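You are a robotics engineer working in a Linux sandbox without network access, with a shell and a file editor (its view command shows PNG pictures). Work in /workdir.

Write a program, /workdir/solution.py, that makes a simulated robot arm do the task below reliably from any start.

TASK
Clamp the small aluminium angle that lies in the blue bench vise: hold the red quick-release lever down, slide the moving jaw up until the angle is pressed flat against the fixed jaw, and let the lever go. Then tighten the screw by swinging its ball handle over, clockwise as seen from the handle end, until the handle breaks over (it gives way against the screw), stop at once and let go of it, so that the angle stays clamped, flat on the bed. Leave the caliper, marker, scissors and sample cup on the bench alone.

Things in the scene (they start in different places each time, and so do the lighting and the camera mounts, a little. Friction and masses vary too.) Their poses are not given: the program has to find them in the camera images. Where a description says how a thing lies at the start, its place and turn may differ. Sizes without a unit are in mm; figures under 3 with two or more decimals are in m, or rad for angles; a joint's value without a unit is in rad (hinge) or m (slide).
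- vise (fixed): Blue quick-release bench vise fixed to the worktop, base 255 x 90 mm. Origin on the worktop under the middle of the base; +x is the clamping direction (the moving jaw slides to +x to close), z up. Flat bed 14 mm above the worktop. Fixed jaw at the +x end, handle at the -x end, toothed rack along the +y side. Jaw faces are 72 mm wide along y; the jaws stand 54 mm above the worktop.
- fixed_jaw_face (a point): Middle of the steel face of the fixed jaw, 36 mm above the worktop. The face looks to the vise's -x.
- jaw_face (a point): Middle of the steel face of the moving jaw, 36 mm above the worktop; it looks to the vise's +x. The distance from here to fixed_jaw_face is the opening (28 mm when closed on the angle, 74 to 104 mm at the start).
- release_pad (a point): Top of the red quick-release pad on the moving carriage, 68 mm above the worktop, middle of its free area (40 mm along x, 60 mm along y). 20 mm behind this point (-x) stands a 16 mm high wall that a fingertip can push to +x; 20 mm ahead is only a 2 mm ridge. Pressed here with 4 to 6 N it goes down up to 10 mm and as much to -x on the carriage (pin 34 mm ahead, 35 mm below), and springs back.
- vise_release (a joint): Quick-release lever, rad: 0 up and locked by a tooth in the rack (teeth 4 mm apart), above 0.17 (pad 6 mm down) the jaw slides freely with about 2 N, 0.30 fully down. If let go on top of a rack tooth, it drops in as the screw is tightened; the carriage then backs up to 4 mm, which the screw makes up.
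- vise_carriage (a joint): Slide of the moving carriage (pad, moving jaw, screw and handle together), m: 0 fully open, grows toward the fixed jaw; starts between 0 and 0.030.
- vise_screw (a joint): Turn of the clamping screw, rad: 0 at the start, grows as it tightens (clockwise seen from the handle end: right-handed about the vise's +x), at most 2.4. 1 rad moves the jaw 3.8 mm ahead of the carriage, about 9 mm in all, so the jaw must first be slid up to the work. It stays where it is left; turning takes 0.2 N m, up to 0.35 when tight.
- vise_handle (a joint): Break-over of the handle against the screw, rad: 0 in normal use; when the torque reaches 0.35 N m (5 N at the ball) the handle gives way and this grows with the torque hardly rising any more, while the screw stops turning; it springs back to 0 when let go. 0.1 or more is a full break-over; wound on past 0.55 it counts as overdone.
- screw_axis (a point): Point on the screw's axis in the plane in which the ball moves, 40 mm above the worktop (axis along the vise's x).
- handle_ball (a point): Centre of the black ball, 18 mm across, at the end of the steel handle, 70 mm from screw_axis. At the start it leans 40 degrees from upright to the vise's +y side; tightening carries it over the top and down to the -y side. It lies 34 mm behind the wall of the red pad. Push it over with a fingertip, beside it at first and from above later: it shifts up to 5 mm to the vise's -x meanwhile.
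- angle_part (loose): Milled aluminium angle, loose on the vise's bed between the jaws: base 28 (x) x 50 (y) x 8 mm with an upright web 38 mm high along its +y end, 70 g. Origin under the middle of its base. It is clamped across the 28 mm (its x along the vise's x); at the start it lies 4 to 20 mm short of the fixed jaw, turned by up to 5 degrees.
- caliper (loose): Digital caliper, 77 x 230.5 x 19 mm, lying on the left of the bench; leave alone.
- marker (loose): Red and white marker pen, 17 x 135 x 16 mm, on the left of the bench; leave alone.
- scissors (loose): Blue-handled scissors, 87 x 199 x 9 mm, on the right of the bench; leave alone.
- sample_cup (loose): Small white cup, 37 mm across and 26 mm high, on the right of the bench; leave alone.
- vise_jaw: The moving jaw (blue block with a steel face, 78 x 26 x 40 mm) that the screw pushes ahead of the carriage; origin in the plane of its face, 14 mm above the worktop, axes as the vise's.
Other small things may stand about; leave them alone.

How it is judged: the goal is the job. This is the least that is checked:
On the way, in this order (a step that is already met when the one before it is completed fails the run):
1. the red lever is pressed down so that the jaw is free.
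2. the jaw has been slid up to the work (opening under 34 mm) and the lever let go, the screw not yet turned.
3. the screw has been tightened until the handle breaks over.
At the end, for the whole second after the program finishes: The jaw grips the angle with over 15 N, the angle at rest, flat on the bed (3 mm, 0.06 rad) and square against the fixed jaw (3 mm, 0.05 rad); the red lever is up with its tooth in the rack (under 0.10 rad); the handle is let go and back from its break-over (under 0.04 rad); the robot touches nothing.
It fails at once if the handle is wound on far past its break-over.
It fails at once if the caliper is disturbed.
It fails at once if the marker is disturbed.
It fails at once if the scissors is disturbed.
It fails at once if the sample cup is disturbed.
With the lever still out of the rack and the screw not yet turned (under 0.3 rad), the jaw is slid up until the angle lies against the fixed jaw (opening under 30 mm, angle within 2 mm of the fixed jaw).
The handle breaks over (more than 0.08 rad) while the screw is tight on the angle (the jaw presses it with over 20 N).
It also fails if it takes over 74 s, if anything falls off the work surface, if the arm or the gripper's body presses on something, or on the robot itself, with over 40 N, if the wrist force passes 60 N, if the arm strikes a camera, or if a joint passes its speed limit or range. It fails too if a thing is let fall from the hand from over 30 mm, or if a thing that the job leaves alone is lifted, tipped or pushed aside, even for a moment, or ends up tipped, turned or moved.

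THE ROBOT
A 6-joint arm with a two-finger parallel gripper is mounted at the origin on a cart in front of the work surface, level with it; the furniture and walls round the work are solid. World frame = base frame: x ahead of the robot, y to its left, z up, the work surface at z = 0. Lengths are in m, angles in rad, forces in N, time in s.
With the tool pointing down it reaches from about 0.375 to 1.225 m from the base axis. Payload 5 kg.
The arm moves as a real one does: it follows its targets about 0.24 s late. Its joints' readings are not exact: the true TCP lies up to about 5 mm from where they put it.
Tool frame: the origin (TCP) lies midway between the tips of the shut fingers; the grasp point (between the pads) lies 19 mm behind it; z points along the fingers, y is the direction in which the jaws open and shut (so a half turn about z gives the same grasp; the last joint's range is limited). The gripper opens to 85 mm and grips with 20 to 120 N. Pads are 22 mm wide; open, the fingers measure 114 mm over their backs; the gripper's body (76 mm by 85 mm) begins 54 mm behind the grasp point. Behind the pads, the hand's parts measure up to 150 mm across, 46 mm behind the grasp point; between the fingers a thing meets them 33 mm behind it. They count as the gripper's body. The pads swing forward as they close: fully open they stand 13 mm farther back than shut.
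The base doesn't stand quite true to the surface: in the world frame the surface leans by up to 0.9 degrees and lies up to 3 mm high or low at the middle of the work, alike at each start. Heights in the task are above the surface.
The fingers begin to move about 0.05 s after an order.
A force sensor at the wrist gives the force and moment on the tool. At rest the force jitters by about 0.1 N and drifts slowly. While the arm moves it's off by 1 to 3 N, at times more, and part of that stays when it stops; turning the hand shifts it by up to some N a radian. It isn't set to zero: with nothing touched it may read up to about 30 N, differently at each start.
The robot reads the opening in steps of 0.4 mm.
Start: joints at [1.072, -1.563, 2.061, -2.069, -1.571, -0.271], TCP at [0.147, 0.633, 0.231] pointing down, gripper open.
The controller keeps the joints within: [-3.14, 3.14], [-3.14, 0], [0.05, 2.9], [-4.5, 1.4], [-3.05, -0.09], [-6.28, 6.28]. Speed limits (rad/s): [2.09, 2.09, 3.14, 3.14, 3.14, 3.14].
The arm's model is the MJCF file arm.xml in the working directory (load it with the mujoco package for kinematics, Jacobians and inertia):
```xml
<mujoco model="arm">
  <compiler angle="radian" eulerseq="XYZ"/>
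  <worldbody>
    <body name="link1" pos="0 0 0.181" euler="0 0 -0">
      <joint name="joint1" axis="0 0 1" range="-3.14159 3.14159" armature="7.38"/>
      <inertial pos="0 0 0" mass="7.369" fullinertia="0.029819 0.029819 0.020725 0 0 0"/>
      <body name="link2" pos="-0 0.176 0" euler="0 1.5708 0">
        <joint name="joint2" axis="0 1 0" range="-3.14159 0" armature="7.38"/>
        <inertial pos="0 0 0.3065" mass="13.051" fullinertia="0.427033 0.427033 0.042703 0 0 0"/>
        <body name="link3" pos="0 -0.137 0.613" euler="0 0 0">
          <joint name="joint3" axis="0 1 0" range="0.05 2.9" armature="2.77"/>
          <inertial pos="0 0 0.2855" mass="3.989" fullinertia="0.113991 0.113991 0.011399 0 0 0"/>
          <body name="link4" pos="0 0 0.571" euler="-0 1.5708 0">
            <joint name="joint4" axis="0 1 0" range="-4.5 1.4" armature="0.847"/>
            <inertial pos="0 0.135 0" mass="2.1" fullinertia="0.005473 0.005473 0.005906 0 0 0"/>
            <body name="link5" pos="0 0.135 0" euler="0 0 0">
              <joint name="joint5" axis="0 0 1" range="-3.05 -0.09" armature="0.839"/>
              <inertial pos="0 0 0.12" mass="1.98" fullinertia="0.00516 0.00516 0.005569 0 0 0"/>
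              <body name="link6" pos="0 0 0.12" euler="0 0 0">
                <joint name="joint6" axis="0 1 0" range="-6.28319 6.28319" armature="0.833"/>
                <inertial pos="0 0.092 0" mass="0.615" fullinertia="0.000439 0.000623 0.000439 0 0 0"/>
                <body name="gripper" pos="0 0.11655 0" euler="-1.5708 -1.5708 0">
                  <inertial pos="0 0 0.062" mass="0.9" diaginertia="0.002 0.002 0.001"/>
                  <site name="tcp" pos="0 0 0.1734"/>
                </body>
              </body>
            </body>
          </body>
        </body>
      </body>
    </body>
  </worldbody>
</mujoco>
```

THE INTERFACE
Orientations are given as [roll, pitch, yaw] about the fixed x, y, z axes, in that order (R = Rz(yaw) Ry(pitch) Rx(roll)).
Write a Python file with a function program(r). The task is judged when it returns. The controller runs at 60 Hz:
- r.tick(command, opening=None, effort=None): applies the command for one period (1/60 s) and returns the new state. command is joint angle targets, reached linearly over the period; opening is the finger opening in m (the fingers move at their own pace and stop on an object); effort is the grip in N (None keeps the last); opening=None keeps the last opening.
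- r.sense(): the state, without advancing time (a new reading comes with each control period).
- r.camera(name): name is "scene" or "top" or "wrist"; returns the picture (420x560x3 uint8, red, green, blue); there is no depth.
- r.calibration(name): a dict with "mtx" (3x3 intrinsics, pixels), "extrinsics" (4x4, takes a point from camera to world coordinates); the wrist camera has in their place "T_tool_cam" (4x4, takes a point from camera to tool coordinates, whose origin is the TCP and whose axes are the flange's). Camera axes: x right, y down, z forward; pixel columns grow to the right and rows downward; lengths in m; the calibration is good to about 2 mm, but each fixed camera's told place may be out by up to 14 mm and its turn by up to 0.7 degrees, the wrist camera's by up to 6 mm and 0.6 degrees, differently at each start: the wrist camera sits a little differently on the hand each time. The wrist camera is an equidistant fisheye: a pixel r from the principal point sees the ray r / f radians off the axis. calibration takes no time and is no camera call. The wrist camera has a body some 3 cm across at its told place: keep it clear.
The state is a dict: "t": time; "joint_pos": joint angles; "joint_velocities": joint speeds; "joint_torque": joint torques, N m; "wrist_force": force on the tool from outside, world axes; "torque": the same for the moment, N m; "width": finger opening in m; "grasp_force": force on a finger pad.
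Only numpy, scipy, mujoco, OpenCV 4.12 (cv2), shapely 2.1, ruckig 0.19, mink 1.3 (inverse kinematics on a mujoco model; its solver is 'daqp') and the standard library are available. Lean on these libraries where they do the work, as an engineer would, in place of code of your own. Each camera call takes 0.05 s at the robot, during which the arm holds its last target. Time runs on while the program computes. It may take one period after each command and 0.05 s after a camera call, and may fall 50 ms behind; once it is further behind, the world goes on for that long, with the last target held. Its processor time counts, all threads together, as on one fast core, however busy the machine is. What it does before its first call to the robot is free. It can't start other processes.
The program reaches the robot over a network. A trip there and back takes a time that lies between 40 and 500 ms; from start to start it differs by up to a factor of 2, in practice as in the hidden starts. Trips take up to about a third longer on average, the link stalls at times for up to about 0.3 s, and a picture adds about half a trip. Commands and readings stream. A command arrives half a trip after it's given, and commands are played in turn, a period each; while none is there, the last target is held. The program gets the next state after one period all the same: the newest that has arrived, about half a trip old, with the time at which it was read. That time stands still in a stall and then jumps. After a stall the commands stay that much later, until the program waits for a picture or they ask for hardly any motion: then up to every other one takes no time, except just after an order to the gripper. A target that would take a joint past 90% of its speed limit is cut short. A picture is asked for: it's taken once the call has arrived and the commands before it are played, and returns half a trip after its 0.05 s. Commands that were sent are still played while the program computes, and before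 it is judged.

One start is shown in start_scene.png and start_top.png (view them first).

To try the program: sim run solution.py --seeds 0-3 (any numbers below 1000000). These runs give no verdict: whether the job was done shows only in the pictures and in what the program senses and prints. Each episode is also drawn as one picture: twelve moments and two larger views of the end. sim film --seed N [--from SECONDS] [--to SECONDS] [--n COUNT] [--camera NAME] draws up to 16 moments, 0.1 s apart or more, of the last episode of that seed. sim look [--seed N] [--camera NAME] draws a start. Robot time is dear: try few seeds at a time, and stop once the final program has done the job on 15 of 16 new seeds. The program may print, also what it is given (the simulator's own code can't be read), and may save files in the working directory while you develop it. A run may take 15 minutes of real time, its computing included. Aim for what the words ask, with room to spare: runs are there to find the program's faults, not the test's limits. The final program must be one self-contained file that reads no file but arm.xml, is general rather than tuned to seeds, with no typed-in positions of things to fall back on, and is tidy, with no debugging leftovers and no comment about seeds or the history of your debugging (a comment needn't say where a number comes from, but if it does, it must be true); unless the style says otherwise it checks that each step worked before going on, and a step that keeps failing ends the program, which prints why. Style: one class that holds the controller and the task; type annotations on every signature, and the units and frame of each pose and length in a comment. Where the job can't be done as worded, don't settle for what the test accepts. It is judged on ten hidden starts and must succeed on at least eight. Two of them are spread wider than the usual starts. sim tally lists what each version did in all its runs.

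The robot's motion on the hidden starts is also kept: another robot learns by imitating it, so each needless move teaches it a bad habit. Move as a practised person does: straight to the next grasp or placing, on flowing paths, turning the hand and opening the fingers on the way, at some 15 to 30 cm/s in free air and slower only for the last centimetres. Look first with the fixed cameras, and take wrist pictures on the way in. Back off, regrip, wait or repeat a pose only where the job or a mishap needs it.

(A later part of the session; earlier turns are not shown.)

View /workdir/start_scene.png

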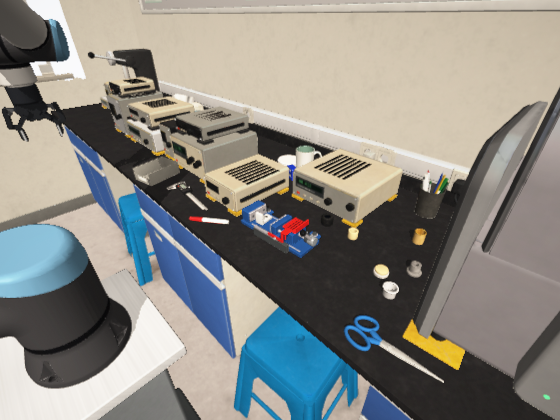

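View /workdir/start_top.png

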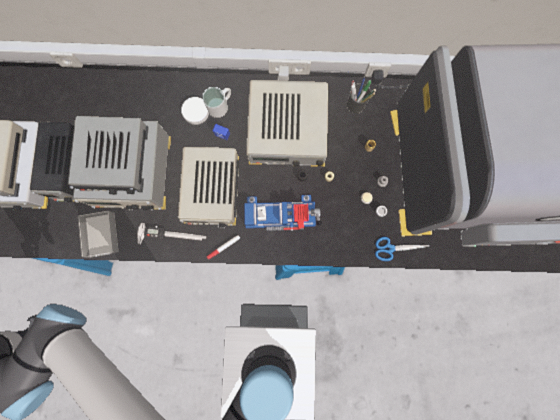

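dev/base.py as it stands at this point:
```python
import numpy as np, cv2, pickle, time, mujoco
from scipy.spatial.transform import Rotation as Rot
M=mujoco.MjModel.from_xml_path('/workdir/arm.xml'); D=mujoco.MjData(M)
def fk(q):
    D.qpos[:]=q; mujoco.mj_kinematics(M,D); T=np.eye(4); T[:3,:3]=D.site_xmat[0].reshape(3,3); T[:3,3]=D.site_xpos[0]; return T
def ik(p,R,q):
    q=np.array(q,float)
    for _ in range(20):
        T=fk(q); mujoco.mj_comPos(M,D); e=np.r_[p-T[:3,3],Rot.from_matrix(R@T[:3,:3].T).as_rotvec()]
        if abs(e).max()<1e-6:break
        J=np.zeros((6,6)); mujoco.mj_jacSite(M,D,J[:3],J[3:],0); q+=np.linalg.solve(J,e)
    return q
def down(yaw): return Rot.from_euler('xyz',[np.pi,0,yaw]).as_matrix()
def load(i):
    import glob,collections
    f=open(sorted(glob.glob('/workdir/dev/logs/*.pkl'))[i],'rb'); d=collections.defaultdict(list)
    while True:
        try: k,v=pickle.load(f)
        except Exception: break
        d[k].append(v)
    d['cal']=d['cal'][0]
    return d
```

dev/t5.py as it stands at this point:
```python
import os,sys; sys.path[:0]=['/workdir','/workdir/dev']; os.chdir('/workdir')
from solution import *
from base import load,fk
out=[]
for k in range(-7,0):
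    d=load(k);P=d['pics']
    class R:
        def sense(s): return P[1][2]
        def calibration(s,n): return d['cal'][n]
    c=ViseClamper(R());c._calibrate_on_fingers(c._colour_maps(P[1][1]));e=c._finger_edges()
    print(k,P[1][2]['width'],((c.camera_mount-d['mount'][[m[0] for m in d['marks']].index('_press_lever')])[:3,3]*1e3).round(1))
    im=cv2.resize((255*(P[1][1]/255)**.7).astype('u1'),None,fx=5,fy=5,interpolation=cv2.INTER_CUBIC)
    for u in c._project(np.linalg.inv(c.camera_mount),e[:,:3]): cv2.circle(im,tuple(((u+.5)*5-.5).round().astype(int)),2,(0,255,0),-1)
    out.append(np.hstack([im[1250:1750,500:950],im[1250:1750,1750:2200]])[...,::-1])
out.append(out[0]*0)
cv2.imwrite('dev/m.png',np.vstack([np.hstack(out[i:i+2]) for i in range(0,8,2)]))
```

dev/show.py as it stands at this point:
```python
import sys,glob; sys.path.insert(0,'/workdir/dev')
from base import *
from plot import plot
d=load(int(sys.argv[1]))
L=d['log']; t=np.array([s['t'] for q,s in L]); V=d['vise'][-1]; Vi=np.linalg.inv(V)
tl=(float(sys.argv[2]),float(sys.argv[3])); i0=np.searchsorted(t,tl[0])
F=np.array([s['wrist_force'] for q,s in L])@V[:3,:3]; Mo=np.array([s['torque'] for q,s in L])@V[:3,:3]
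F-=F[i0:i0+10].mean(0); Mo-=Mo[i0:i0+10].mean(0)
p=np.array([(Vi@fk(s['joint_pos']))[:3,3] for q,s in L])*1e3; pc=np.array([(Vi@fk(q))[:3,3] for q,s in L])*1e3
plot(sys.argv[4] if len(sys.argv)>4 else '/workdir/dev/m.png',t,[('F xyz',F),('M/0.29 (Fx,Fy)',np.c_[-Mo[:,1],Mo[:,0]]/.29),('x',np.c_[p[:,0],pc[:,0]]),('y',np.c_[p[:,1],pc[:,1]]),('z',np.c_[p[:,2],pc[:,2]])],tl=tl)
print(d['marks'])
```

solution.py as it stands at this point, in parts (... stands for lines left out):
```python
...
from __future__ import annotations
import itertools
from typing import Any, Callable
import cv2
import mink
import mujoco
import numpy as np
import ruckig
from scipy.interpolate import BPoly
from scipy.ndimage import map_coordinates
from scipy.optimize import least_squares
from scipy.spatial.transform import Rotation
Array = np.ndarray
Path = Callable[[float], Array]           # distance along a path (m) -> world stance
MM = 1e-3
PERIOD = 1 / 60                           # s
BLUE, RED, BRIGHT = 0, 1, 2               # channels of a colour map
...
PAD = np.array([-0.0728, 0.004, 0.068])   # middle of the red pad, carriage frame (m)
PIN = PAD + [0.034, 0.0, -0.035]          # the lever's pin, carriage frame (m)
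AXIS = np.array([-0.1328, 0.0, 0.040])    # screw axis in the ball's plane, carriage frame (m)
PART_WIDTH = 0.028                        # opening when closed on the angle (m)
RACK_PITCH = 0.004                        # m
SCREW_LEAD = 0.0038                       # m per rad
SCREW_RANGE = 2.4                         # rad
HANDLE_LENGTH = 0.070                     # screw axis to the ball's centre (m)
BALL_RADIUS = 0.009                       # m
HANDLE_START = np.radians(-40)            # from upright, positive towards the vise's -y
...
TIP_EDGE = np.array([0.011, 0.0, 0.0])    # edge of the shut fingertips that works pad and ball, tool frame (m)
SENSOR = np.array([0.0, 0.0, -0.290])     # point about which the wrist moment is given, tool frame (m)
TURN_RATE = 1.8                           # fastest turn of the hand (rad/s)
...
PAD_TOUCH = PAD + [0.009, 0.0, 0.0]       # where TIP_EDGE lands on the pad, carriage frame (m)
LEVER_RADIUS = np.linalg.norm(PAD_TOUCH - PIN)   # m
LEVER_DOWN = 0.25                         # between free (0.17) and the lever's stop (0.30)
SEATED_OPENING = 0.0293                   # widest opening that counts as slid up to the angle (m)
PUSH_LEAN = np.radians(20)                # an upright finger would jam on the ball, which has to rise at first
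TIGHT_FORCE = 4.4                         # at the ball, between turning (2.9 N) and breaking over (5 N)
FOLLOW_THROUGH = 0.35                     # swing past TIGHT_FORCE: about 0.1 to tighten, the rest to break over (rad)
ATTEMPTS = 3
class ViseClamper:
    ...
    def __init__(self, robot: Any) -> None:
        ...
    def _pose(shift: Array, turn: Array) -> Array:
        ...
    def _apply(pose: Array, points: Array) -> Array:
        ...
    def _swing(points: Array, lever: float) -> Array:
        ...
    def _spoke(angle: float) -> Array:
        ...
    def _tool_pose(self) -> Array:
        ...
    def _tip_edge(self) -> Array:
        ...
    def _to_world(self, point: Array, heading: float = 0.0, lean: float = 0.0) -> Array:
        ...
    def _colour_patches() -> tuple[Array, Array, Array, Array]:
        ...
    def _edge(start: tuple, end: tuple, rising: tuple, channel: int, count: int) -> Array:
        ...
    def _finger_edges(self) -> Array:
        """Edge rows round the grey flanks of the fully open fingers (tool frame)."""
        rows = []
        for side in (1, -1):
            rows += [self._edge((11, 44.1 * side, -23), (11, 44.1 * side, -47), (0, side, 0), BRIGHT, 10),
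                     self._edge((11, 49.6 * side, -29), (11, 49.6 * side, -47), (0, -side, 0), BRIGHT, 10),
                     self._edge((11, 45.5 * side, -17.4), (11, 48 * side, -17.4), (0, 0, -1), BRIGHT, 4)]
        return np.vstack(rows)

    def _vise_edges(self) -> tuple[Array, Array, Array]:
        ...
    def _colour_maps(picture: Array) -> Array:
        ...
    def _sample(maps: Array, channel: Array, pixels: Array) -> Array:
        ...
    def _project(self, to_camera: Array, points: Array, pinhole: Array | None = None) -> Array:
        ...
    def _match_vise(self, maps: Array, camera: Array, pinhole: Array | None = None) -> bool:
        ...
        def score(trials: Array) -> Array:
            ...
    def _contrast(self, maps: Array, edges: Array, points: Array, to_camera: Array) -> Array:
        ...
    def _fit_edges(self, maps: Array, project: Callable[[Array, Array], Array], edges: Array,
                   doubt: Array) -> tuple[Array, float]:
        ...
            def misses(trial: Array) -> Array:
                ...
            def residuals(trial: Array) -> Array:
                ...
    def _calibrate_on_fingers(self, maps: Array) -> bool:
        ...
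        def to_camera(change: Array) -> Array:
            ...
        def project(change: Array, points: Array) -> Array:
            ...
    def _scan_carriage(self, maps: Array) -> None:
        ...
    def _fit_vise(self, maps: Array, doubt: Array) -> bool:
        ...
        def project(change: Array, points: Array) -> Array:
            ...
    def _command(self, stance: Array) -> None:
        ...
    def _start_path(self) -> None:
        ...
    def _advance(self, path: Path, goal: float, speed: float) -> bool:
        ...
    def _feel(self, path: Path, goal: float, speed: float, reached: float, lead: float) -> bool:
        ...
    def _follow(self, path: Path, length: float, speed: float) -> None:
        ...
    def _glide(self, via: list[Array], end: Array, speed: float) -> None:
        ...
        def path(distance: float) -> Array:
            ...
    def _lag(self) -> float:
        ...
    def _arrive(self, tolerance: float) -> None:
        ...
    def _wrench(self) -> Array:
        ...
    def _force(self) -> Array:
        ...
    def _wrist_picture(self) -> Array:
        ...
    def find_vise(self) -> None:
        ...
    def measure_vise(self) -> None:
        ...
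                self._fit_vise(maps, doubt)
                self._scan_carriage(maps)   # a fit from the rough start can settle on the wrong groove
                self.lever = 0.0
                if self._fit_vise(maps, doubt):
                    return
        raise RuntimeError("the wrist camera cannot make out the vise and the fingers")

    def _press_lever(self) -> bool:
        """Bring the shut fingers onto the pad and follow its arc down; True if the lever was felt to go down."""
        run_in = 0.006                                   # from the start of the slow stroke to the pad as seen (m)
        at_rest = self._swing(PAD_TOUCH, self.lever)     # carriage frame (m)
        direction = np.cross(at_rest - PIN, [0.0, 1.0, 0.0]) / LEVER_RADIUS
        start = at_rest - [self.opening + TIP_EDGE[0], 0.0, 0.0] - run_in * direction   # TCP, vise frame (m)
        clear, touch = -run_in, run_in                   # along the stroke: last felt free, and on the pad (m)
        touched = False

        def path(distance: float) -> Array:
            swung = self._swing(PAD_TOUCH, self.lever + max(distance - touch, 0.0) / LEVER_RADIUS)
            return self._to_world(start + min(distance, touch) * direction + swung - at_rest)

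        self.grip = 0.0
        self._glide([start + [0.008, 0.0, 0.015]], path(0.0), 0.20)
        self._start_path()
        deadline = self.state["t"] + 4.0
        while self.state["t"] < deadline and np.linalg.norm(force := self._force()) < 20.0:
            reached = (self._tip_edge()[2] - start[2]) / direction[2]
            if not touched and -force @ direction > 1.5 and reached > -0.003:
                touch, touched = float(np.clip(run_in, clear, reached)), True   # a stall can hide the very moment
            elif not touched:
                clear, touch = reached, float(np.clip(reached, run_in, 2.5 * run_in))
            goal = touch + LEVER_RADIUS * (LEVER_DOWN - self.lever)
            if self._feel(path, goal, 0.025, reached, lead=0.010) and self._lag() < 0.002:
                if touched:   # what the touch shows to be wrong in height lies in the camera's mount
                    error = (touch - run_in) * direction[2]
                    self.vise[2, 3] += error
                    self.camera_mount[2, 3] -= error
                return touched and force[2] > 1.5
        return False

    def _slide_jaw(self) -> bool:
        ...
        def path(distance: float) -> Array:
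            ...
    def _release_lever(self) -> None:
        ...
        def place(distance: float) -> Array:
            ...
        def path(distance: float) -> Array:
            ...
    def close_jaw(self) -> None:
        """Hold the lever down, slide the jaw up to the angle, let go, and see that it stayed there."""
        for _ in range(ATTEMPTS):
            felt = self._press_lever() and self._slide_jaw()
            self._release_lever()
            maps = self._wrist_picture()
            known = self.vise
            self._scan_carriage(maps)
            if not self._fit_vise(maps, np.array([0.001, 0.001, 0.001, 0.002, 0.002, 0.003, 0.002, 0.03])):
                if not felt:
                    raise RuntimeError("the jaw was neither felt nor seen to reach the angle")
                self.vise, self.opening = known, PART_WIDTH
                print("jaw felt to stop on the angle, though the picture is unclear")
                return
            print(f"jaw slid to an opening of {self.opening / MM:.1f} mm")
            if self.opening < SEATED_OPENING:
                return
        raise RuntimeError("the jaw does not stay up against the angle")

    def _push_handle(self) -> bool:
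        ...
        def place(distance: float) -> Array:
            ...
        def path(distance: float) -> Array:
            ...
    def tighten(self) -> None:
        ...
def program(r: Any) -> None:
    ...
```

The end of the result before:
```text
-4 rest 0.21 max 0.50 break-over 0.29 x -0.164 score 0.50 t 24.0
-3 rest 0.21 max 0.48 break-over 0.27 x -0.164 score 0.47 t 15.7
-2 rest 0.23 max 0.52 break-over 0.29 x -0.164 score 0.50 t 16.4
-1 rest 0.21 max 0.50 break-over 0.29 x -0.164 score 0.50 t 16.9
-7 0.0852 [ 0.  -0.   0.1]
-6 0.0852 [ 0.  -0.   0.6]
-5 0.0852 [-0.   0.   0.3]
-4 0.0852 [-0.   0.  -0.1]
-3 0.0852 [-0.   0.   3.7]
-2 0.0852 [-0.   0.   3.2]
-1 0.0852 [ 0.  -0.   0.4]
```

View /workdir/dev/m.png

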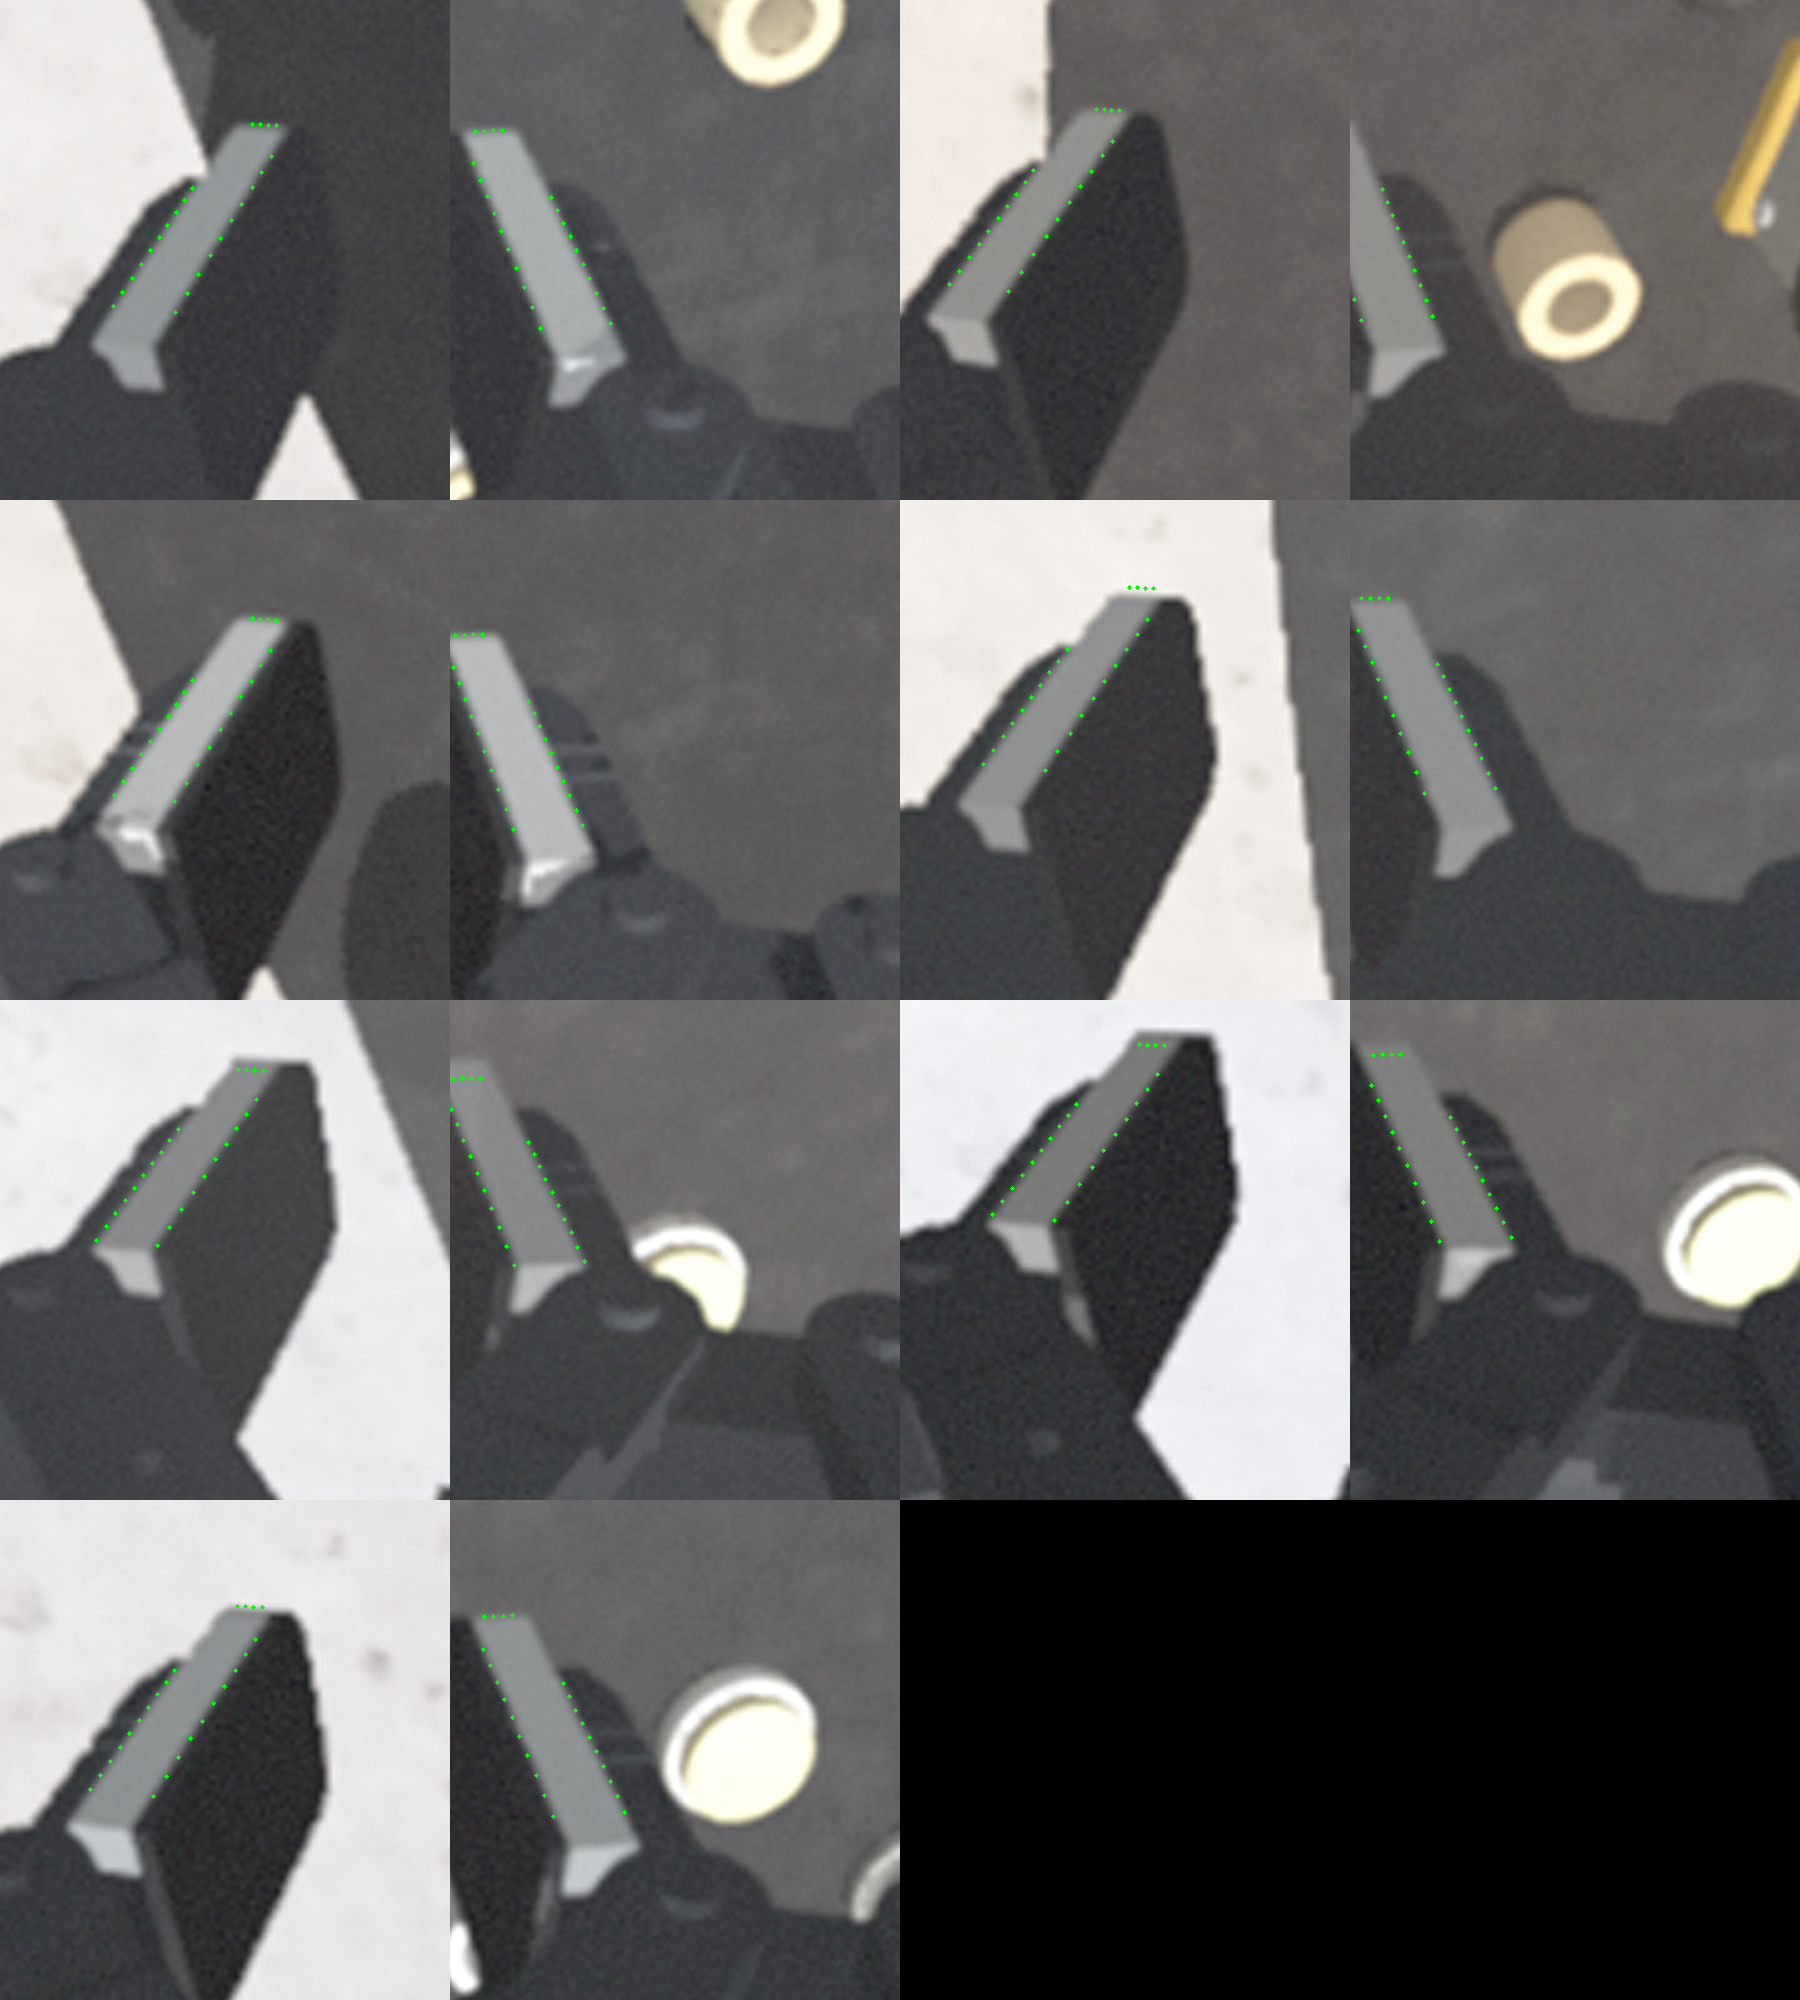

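```bash
cd /workdir; cat > dev/t6.py <<'E'
import os,sys; sys.path[:0]=['/workdir','/workdir/dev']; os.chdir('/workdir')
from solution import *
from base import load,fk
acc=[]
for k in range(-7,0):
    d=load(k);P=d['pics'];c=ViseClamper.__new__(ViseClamper);c.wrist_mtx=d['cal']['wrist']['mtx'];M=d['mount'][[m[0] for m in d['marks']].index('_press_lever')]
    m=c._colour_maps(P[1][1]);row=[]
    for s in (1,-1):
        ys,zs=np.meshgrid(np.arange(38,56,.1),np.arange(-42,-66,-.1))
        row.append(c._sample(m,2,c._project(np.linalg.inv(M),np.dstack([ys*0+11,s*ys,zs])*MM)))
    acc.append(np.vstack(row))
im=cv2.cvtColor((np.hstack(acc+[np.mean(acc,0)])*300).clip(0,255).astype('u1'),cv2.COLOR_GRAY2BGR)
for j in (0,240):
  for z in range(44,66,4): cv2.line(im,(0,j+(z-42)*10),(1440,j+(z-42)*10),(0,120,0)); cv2.putText(im,str(-z),(0,j+(z-42)*10),0,.4,(0,255,255))
for y in range(40,56,2): cv2.line(im,(1260+(y-38)*10,0),(1260+(y-38)*10,480),(0,90,0)); cv2.putText(im,str(y),(1252+(y-38)*10,12),0,.35,(0,255,255))
cv2.imwrite('dev/m.png',im)
for s in (0,1):
  for y in (44,44.5,45,45.5,46,46.5,47):
    o=[]
    for a in acc:
        p=a[s*240:s*240+240,int(round((y-38)*10))];g=p[:-10]-p[10:];g[:110]=0;o.append(round(-42.5-g.argmax()*.1,1))
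    print(s,y,o)
E
python dev/t6.py
```

View /workdir/dev/m.png

```text
0 44 [np.float64(-56.4), np.float64(-56.7), np.float64(-56.3), np.float64(-56.8), np.float64(-56.2), np.float64(-57.0), np.float64(-56.6)]
0 44.5 [np.float64(-56.0), np.float64(-56.3), np.float64(-56.2), np.float64(-56.4), np.float64(-55.7), np.float64(-56.5), np.float64(-56.3)]
0 45 [np.float64(-55.7), np.float64(-55.8), np.float64(-55.7), np.float64(-55.9), np.float64(-55.1), np.float64(-55.8), np.float64(-55.8)]
0 45.5 [np.float64(-55.0), np.float64(-55.3), np.float64(-55.2), np.float64(-55.3), np.float64(-54.5), np.float64(-55.2), np.float64(-55.3)]
0 46 [np.float64(-54.5), np.float64(-54.7), np.float64(-54.7), np.float64(-54.7), np.float64(-53.8), np.float64(-54.7), np.float64(-54.7)]
0 46.5 [np.float64(-53.9), np.float64(-54.2), np.float64(-54.2), np.float64(-54.1), np.float64(-53.5), np.float64(-54.0), np.float64(-54.2)]
0 47 [np.float64(-53.5), np.float64(-53.7), np.float64(-53.6), np.float64(-53.7), np.float64(-53.5), np.float64(-53.6), np.float64(-53.7)]
1 44 [np.float64(-56.7), np.float64(-57.1), np.float64(-56.5), np.float64(-57.0), np.float64(-57.1), np.float64(-56.8), np.float64(-57.1)]
1 44.5 [np.float64(-56.6), np.float64(-57.0), np.float64(-56.4), np.float64(-56.9), np.float64(-56.7), np.float64(-56.3), np.float64(-57.0)]
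1 45 [np.float64(-56.3), np.float64(-56.6), np.float64(-56.0), np.float64(-56.6), np.float64(-56.4), np.float64(-55.9), np.float64(-56.6)]
1 45.5 [np.float64(-55.8), np.float64(-56.1), np.float64(-55.6), np.float64(-56.0), np.float64(-55.8), np.float64(-55.3), np.float64(-56.0)]
1 46 [np.float64(-55.2), np.float64(-55.6), np.float64(-55.0), np.float64(-55.4), np.float64(-55.1), np.float64(-54.7), np.float64(-55.6)]
1 46.5 [np.float64(-54.7), np.float64(-55.0), np.float64(-54.3), np.float64(-54.9), np.float64(-54.6), np.float64(-54.1), np.float64(-54.9)]
1 47 [np.float64(-54.0), np.float64(-54.5), np.float64(-53.8), np.float64(-54.3), np.float64(-54.0), np.float64(-53.5), np.float64(-54.4)]
```

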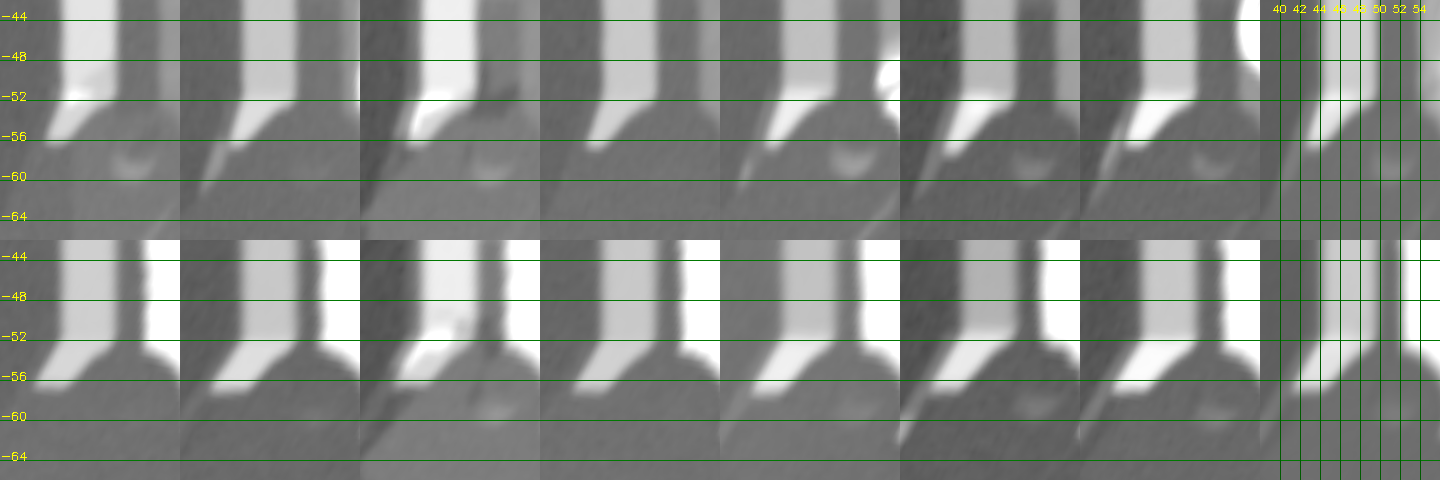

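```bash
cd /workdir; python - <<'E'
s=open('solution.py').read()
o=s[s.index('        """Edge rows round the grey'):s.index("        return np.vstack(rows)")]
n='''        """Edge rows of the grey flanks of the fully open fingers (tool frame): their two sides and their
        slanting root, all of which lie against the black hand whatever is behind it."""
        rows = []
        for side in (1, -1):
            rows += [self._edge((11, 44.1 * side, -23), (11, 44.1 * side, -47), (0, side, 0), BRIGHT, 10),
                     self._edge((11, 49.6 * side, -29), (11, 49.6 * side, -47), (0, -side, 0), BRIGHT, 10),
                     self._edge((11, 45 * side, -56.05), (11, 47 * side, -53.9), (0, -0.7 * side, 0.7), BRIGHT, 6)]
'''
open('solution.py','w').write(s.replace(o,n))
E
python dev/t5.py; python dev/t4.py 4 5
```

```text
-7 0.0852 [-0.1  0.3 -0.1]
-6 0.0852 [-0.2  0.3  0.2]
-5 0.0852 [-0.   0.1 -0.1]
-4 0.0852 [-0.1  0.3  0.1]
-3 0.0852 [-0.2  0.5 -0.4]
-2 0.0852 [-0.  -0.  -0.3]
-1 0.0852 [-0.1  0.3  0.1]
-4 1 [0. 0. 0.] 102.2 True 36.1 [1.0, 0.93, 0.93, 0.88] 0.17
-4 [1.2  1.19 1.07] [-0.2  0.2 -0. ] 102.5 True 36.3 [1.0, 0.93, 0.93, 0.87] 0.15
-4 [1.15 1.24 1.35] [-0.4  0.4 -0.3] 101.9 True 35.9 [1.0, 0.93, 0.93, 0.88] 0.15
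-4 [0.92 0.86 0.81] [-0.3  0.   0.1] 102.6 True 36.4 [1.0, 0.92, 0.92, 0.88] 0.15
-4 [0.73 0.82 0.82] [-0.5  0.3 -0.2] 102.2 True 36.1 [1.0, 0.93, 0.93, 0.88] 0.15
-3 1 [0. 0. 0.] 86.3 True 28.0 [0.98, 0.94, 0.94, 0.94] 0.15
-3 [0.71 0.86 0.75] [-0.1 -0.1  0. ] 86.3 True 28.0 [0.98, 0.94, 0.94, 0.94] 0.16
-3 [1.26 1.25 1.3 ] [-0.5  0.4  0. ] 85.9 True 27.7 [0.98, 0.93, 0.93, 0.94] 0.16
-3 [0.74 0.75 0.7 ] [-0.6 -0.4  0.1] 86.3 True 28.0 [0.98, 0.94, 0.94, 0.94] 0.17
-3 [1.04 1.   1.12] [-0.5 -0.1  0. ] 86.2 True 27.9 [0.98, 0.94, 0.94, 0.94] 0.18
-2 1 [0. 0. 0.] 103.0 True 28.1 [0.98, 0.94, 0.94, 0.91] 0.16
-2 [0.65 0.77 0.69] [-0.3 -0.3  0. ] 103.0 True 28.1 [0.98, 0.94, 0.94, 0.91] 0.15
-2 [0.6  0.61 0.68] [-0.3 -0.2 -0. ] 103.1 True 28.1 [0.98, 0.94, 0.94, 0.91] 0.15
-2 [0.67 0.65 0.67] [ 0.2  0.4 -0.1] 103.0 True 28.1 [0.98, 0.94, 0.94, 0.91] 0.16
-2 [0.48 0.53 0.52] [ 0.1  0.4 -0.2] 103.0 True 28.1 [0.98, 0.94, 0.94, 0.92] 0.18
-1 1 [0. 0. 0.] 75.2 True 28.2 [1.0, 1.0, 1.0, 0.96] 0.18
-1 [0.9  0.9  0.96] [-0.1  0.1 -0.1] 75.2 True 28.2 [1.0, 1.0, 1.0, 0.96] 0.19
-1 [1.29 1.1  1.32] [-0.3 -0.5  0.2] 75.2 True 28.1 [1.0, 0.93, 0.93, 0.96] 0.18
-1 [0.9  0.78 0.8 ] [ 0.3 -0.2 -0.1] 75.6 True 28.4 [1.0, 0.99, 0.99, 0.96] 0.2
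-1 [1.2  1.07 1.27] [-0.3  0.5 -0. ] 75.1 True 28.1 [1.0, 0.95, 0.95, 0.96] 0.19
scene True [0.58743682 0.04022644 0.        ] 0.08549999999999999
```

```bash
cd /workdir; sim run solution.py --seeds 100-107
```

```text
seed 100: ran (17.05 s, 0.12 s of it while the program computed)
  peaks (forces smoothed over 0.04 s; joint_speed as a share of its limit): {'wrist_N': 19.54, 'joint_speed': 0.53}
  printed:
    jaw slid to an opening of 28.2 mm
    screw tight after 0.79 rad, handle broke over and is let go
seed 101: ran (18.43 s, 0.07 s of it while the program computed)
  peaks (forces smoothed over 0.04 s; joint_speed as a share of its limit): {'wrist_N': 15.26, 'joint_speed': 0.45}
  printed:
    jaw slid to an opening of 28.2 mm
    screw tight after 0.83 rad, handle broke over and is let go
seed 102: ran (17.77 s, 0.11 s of it while the program computed)
  peaks (forces smoothed over 0.04 s; joint_speed as a share of its limit): {'wrist_N': 15.59, 'joint_speed': 0.49}
  printed:
    jaw slid to an opening of 28.0 mm
    screw tight after 0.84 rad, handle broke over and is let go
seed 103: ran (18.27 s, 0.11 s of it while the program computed)
  peaks (forces smoothed over 0.04 s; joint_speed as a share of its limit): {'wrist_N': 12.83, 'joint_speed': 0.46}
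  printed:
    jaw slid to an opening of 28.1 mm
    screw tight after 0.85 rad, handle broke over and is let go
seed 104: ran (17.94 s, 0.07 s of it while the program computed)
  peaks (forces smoothed over 0.04 s; joint_speed as a share of its limit): {'wrist_N': 16.66, 'joint_speed': 0.5}
  printed:
    jaw slid to an opening of 28.0 mm
    screw tight after 0.81 rad, handle broke over and is let go
seed 105: ran (18.25 s, 0.08 s of it while the program computed)
  peaks (forces smoothed over 0.04 s; joint_speed as a share of its limit): {'wrist_N': 18.48, 'joint_speed': 0.5}
  printed:
    jaw slid to an opening of 28.1 mm
    screw tight after 0.80 rad, handle broke over and is let go
seed 106: ran (17.82 s, 0.09 s of it while the program computed)
  peaks (forces smoothed over 0.04 s; joint_speed as a share of its limit): {'wrist_N': 14.27, 'joint_speed': 0.46}
  printed:
    jaw slid to an opening of 28.1 mm
    screw tight after 0.81 rad, handle broke over and is let go
seed 107: ran (17.79 s, 0.09 s of it while the program computed)
  peaks (forces smoothed over 0.04 s; joint_speed as a share of its limit): {'wrist_N': 14.64, 'joint_speed': 0.47}
  printed:
    jaw slid to an opening of 28.2 mm
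    screw tight after 0.82 rad, handle broke over and is let go
seed 100 drawn, picture: /workdir/pics/film_22_100.png
seed 101 drawn, picture: /workdir/pics/film_22_101.png
seed 102 drawn, picture: /workdir/pics/film_22_102.png
seed 103 drawn, picture: /workdir/pics/film_22_103.png
seed 104 drawn, picture: /workdir/pics/film_22_104.png
seed 105 drawn, picture: /workdir/pics/film_22_105.png
seed 106 drawn, picture: /workdir/pics/film_22_106.png
seed 107 drawn, picture: /workdir/pics/film_22_107.png
8 run
```

```bash
cd /workdir; sim run solution.py --seeds 108-115 | grep -v drawn; python -c "
import cv2,numpy as np,glob
c=[cv2.resize(cv2.imread(glob.glob(f'pics/film_*_{s}.png')[0])[830:1000,110:370],None,fx=1.85,fy=1.85,interpolation=cv2.INTER_CUBIC) for s in range(100,116)]
cv2.imwrite('dev/m.png',(255*(np.vstack([np.hstack(c[i:i+4]) for i in range(0,16,4)])/255)**.65).astype('u1'))"; sim tally
```

View /workdir/dev/m.png

```text
seed 108: ran (18.15 s, 0.12 s of it while the program computed)
  peaks (forces smoothed over 0.04 s; joint_speed as a share of its limit): {'wrist_N': 15.82, 'joint_speed': 0.48}
  printed:
    jaw slid to an opening of 28.2 mm
    screw tight after 0.83 rad, handle broke over and is let go
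seed 109: ran (17.47 s, 0.12 s of it while the program computed)
  peaks (forces smoothed over 0.04 s; joint_speed as a share of its limit): {'wrist_N': 17.44, 'joint_speed': 0.41}
  printed:
    jaw slid to an opening of 28.2 mm
    screw tight after 0.82 rad, handle broke over and is let go
seed 110: ran (18.05 s, 0.11 s of it while the program computed)
  peaks (forces smoothed over 0.04 s; joint_speed as a share of its limit): {'wrist_N': 16.63, 'joint_speed': 0.46}
  printed:
    jaw slid to an opening of 28.0 mm
    screw tight after 0.80 rad, handle broke over and is let go
seed 111: ran (18.55 s, 0.11 s of it while the program computed)
  peaks (forces smoothed over 0.04 s; joint_speed as a share of its limit): {'wrist_N': 14.27, 'joint_speed': 0.46}
  printed:
    jaw slid to an opening of 28.0 mm
    screw tight after 0.84 rad, handle broke over and is let go
seed 112: ran (17.87 s, 0.11 s of it while the program computed)
  peaks (forces smoothed over 0.04 s; joint_speed as a share of its limit): {'wrist_N': 18.34, 'joint_speed': 0.51}
  printed:
    jaw slid to an opening of 27.9 mm
    screw tight after 0.79 rad, handle broke over and is let go
seed 113: ran (18.58 s, 0.16 s of it while the program computed)
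  peaks (forces smoothed over 0.04 s; joint_speed as a share of its limit): {'wrist_N': 15.33, 'joint_speed': 0.47}
  printed:
    jaw slid to an opening of 27.9 mm
    screw tight after 0.86 rad, handle broke over and is let go
seed 114: ran (17.96 s, 0.1 s of it while the program computed)
  peaks (forces smoothed over 0.04 s; joint_speed as a share of its limit): {'wrist_N': 14.42, 'joint_speed': 0.46}
  printed:
    jaw slid to an opening of 28.1 mm
    screw tight after 0.81 rad, handle broke over and is let go
seed 115: ran (17.24 s, 0.07 s of it while the program computed)
  peaks (forces smoothed over 0.04 s; joint_speed as a share of its limit): {'wrist_N': 17.07, 'joint_speed': 0.5}
  printed:
    jaw slid to an opening of 28.2 mm
    screw tight after 0.79 rad, handle broke over and is let go
8 run
version 1, dev/probe0.py: 1 runs, on seeds 0; peak wrist force 0 N, highest fall 0 mm, largest shift of a thing to be left alone 0 mm
version 2, dev/probe1.py: 1 runs, on seeds 0; peak wrist force 1 N, highest fall 0 mm, largest shift of a thing to be left alone 0 mm
version 3, dev/exp1.py: 1 runs, on seeds 0; peak wrist force 60 N, highest fall 0 mm, largest shift of a thing to be left alone 0 mm
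version 4, dev/exp1.py: 1 runs, on seeds 0; peak wrist force 47 N, highest fall 0 mm, largest shift of a thing to be left alone 0 mm
version 5, dev/logged.py: 1 runs, on seeds 0; peak wrist force 0 N, highest fall 0 mm, largest shift of a thing to be left alone 0 mm
version 6, dev/logged.py: 1 runs, on seeds 0; peak wrist force 51 N, highest fall 0 mm, largest shift of a thing to be left alone 0 mm
version 7, dev/logged.py: 1 runs, on seeds 0; peak wrist force 18 N, highest fall 0 mm, largest shift of a thing to be left alone 0 mm
version 8, dev/logged.py: 3 runs, on seeds 0-2; peak wrist force 18 N, highest fall 0 mm, largest shift of a thing to be left alone 0 mm
version 9, dev/faulty.py: 1 runs, on seeds 3; peak wrist force 16 N, highest fall 0 mm, largest shift of a thing to be left alone 0 mm
version 10, dev/logged.py: 3 runs, on seeds 4-6; peak wrist force 18 N, highest fall 0 mm, largest shift of a thing to be left alone 0 mm
version 11, solution.py as it stands: 16 runs, on seeds 100-115; peak wrist force 20 N, highest fall 0 mm, largest shift of a thing to be left alone 0 mm
```

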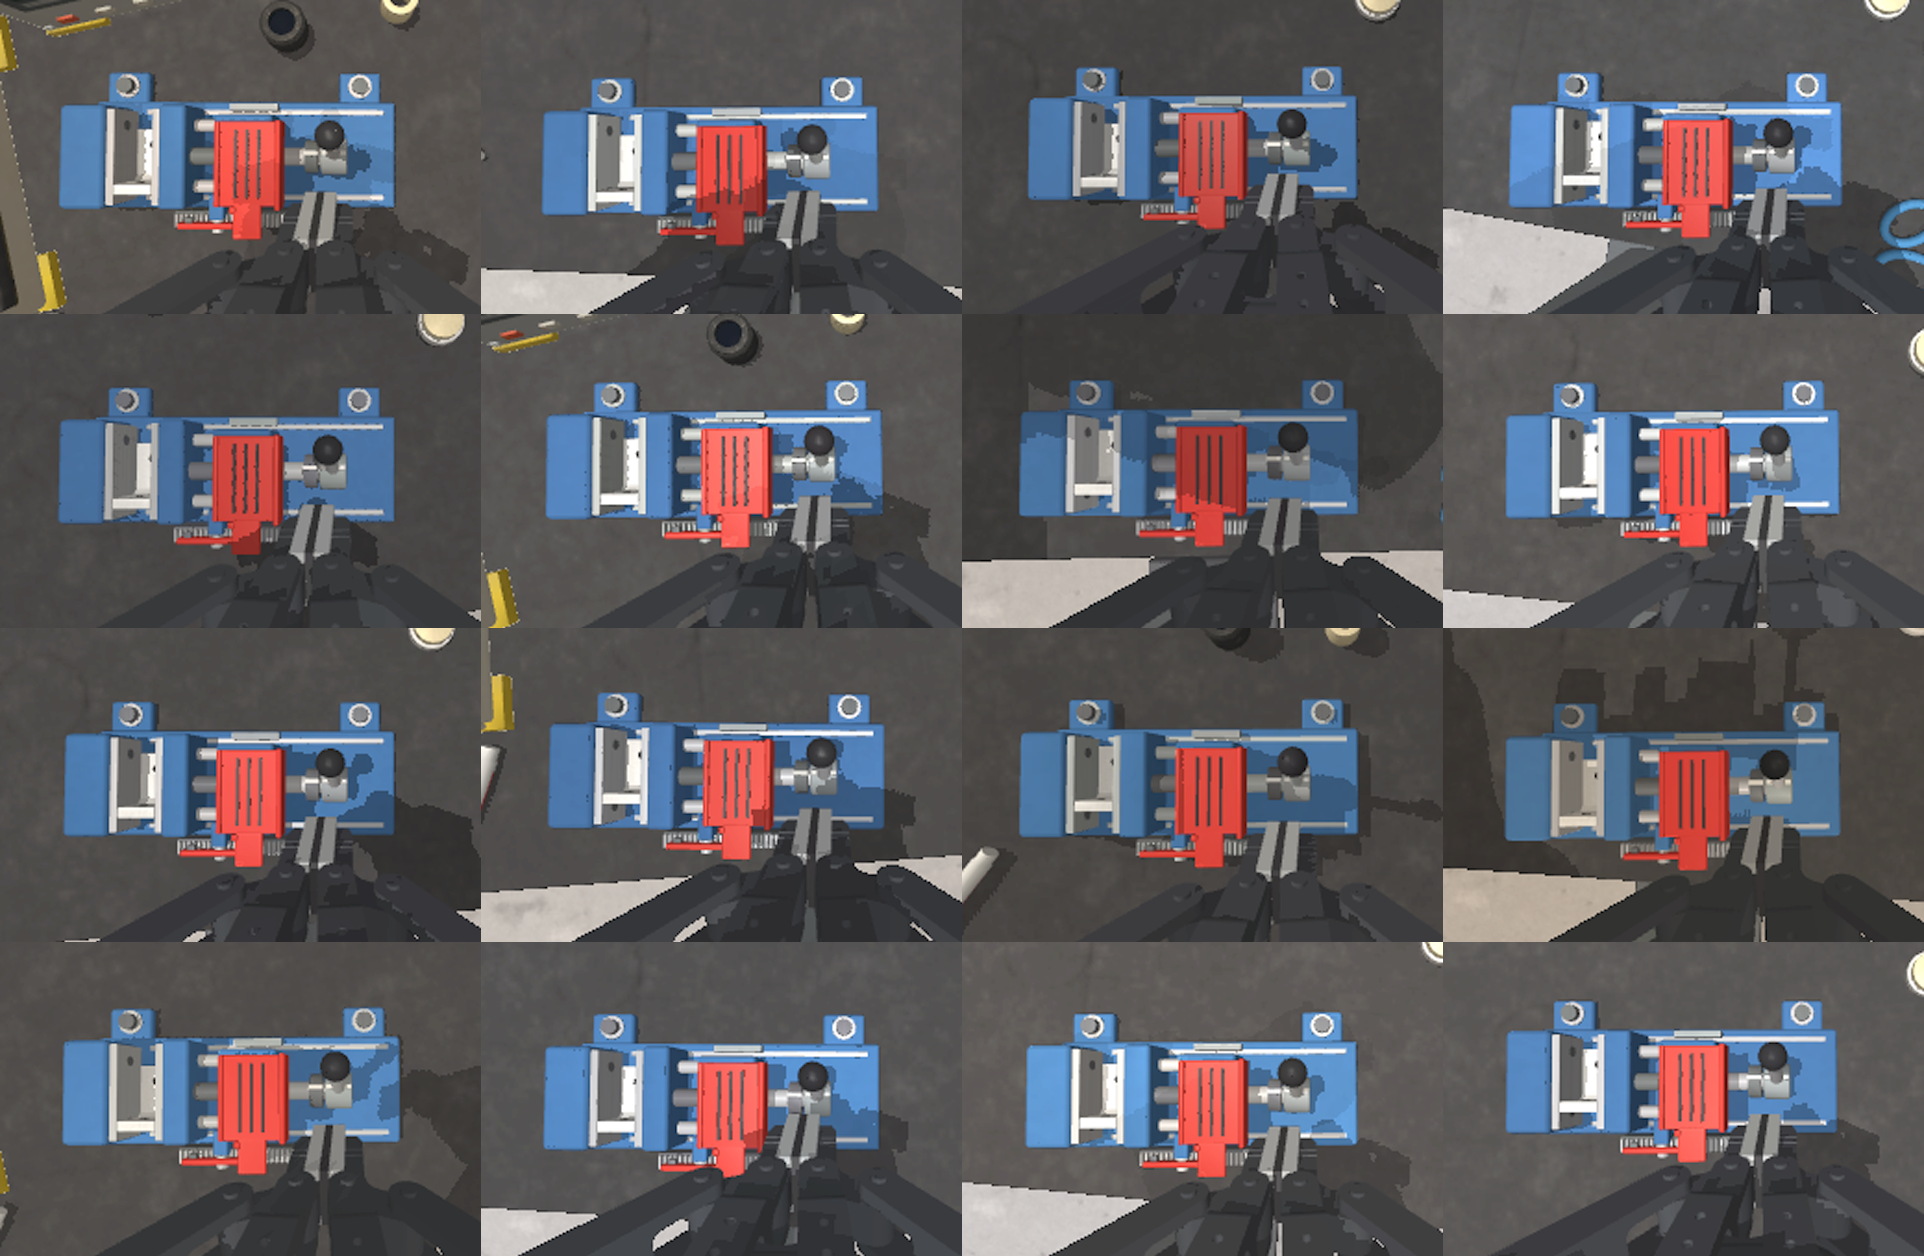

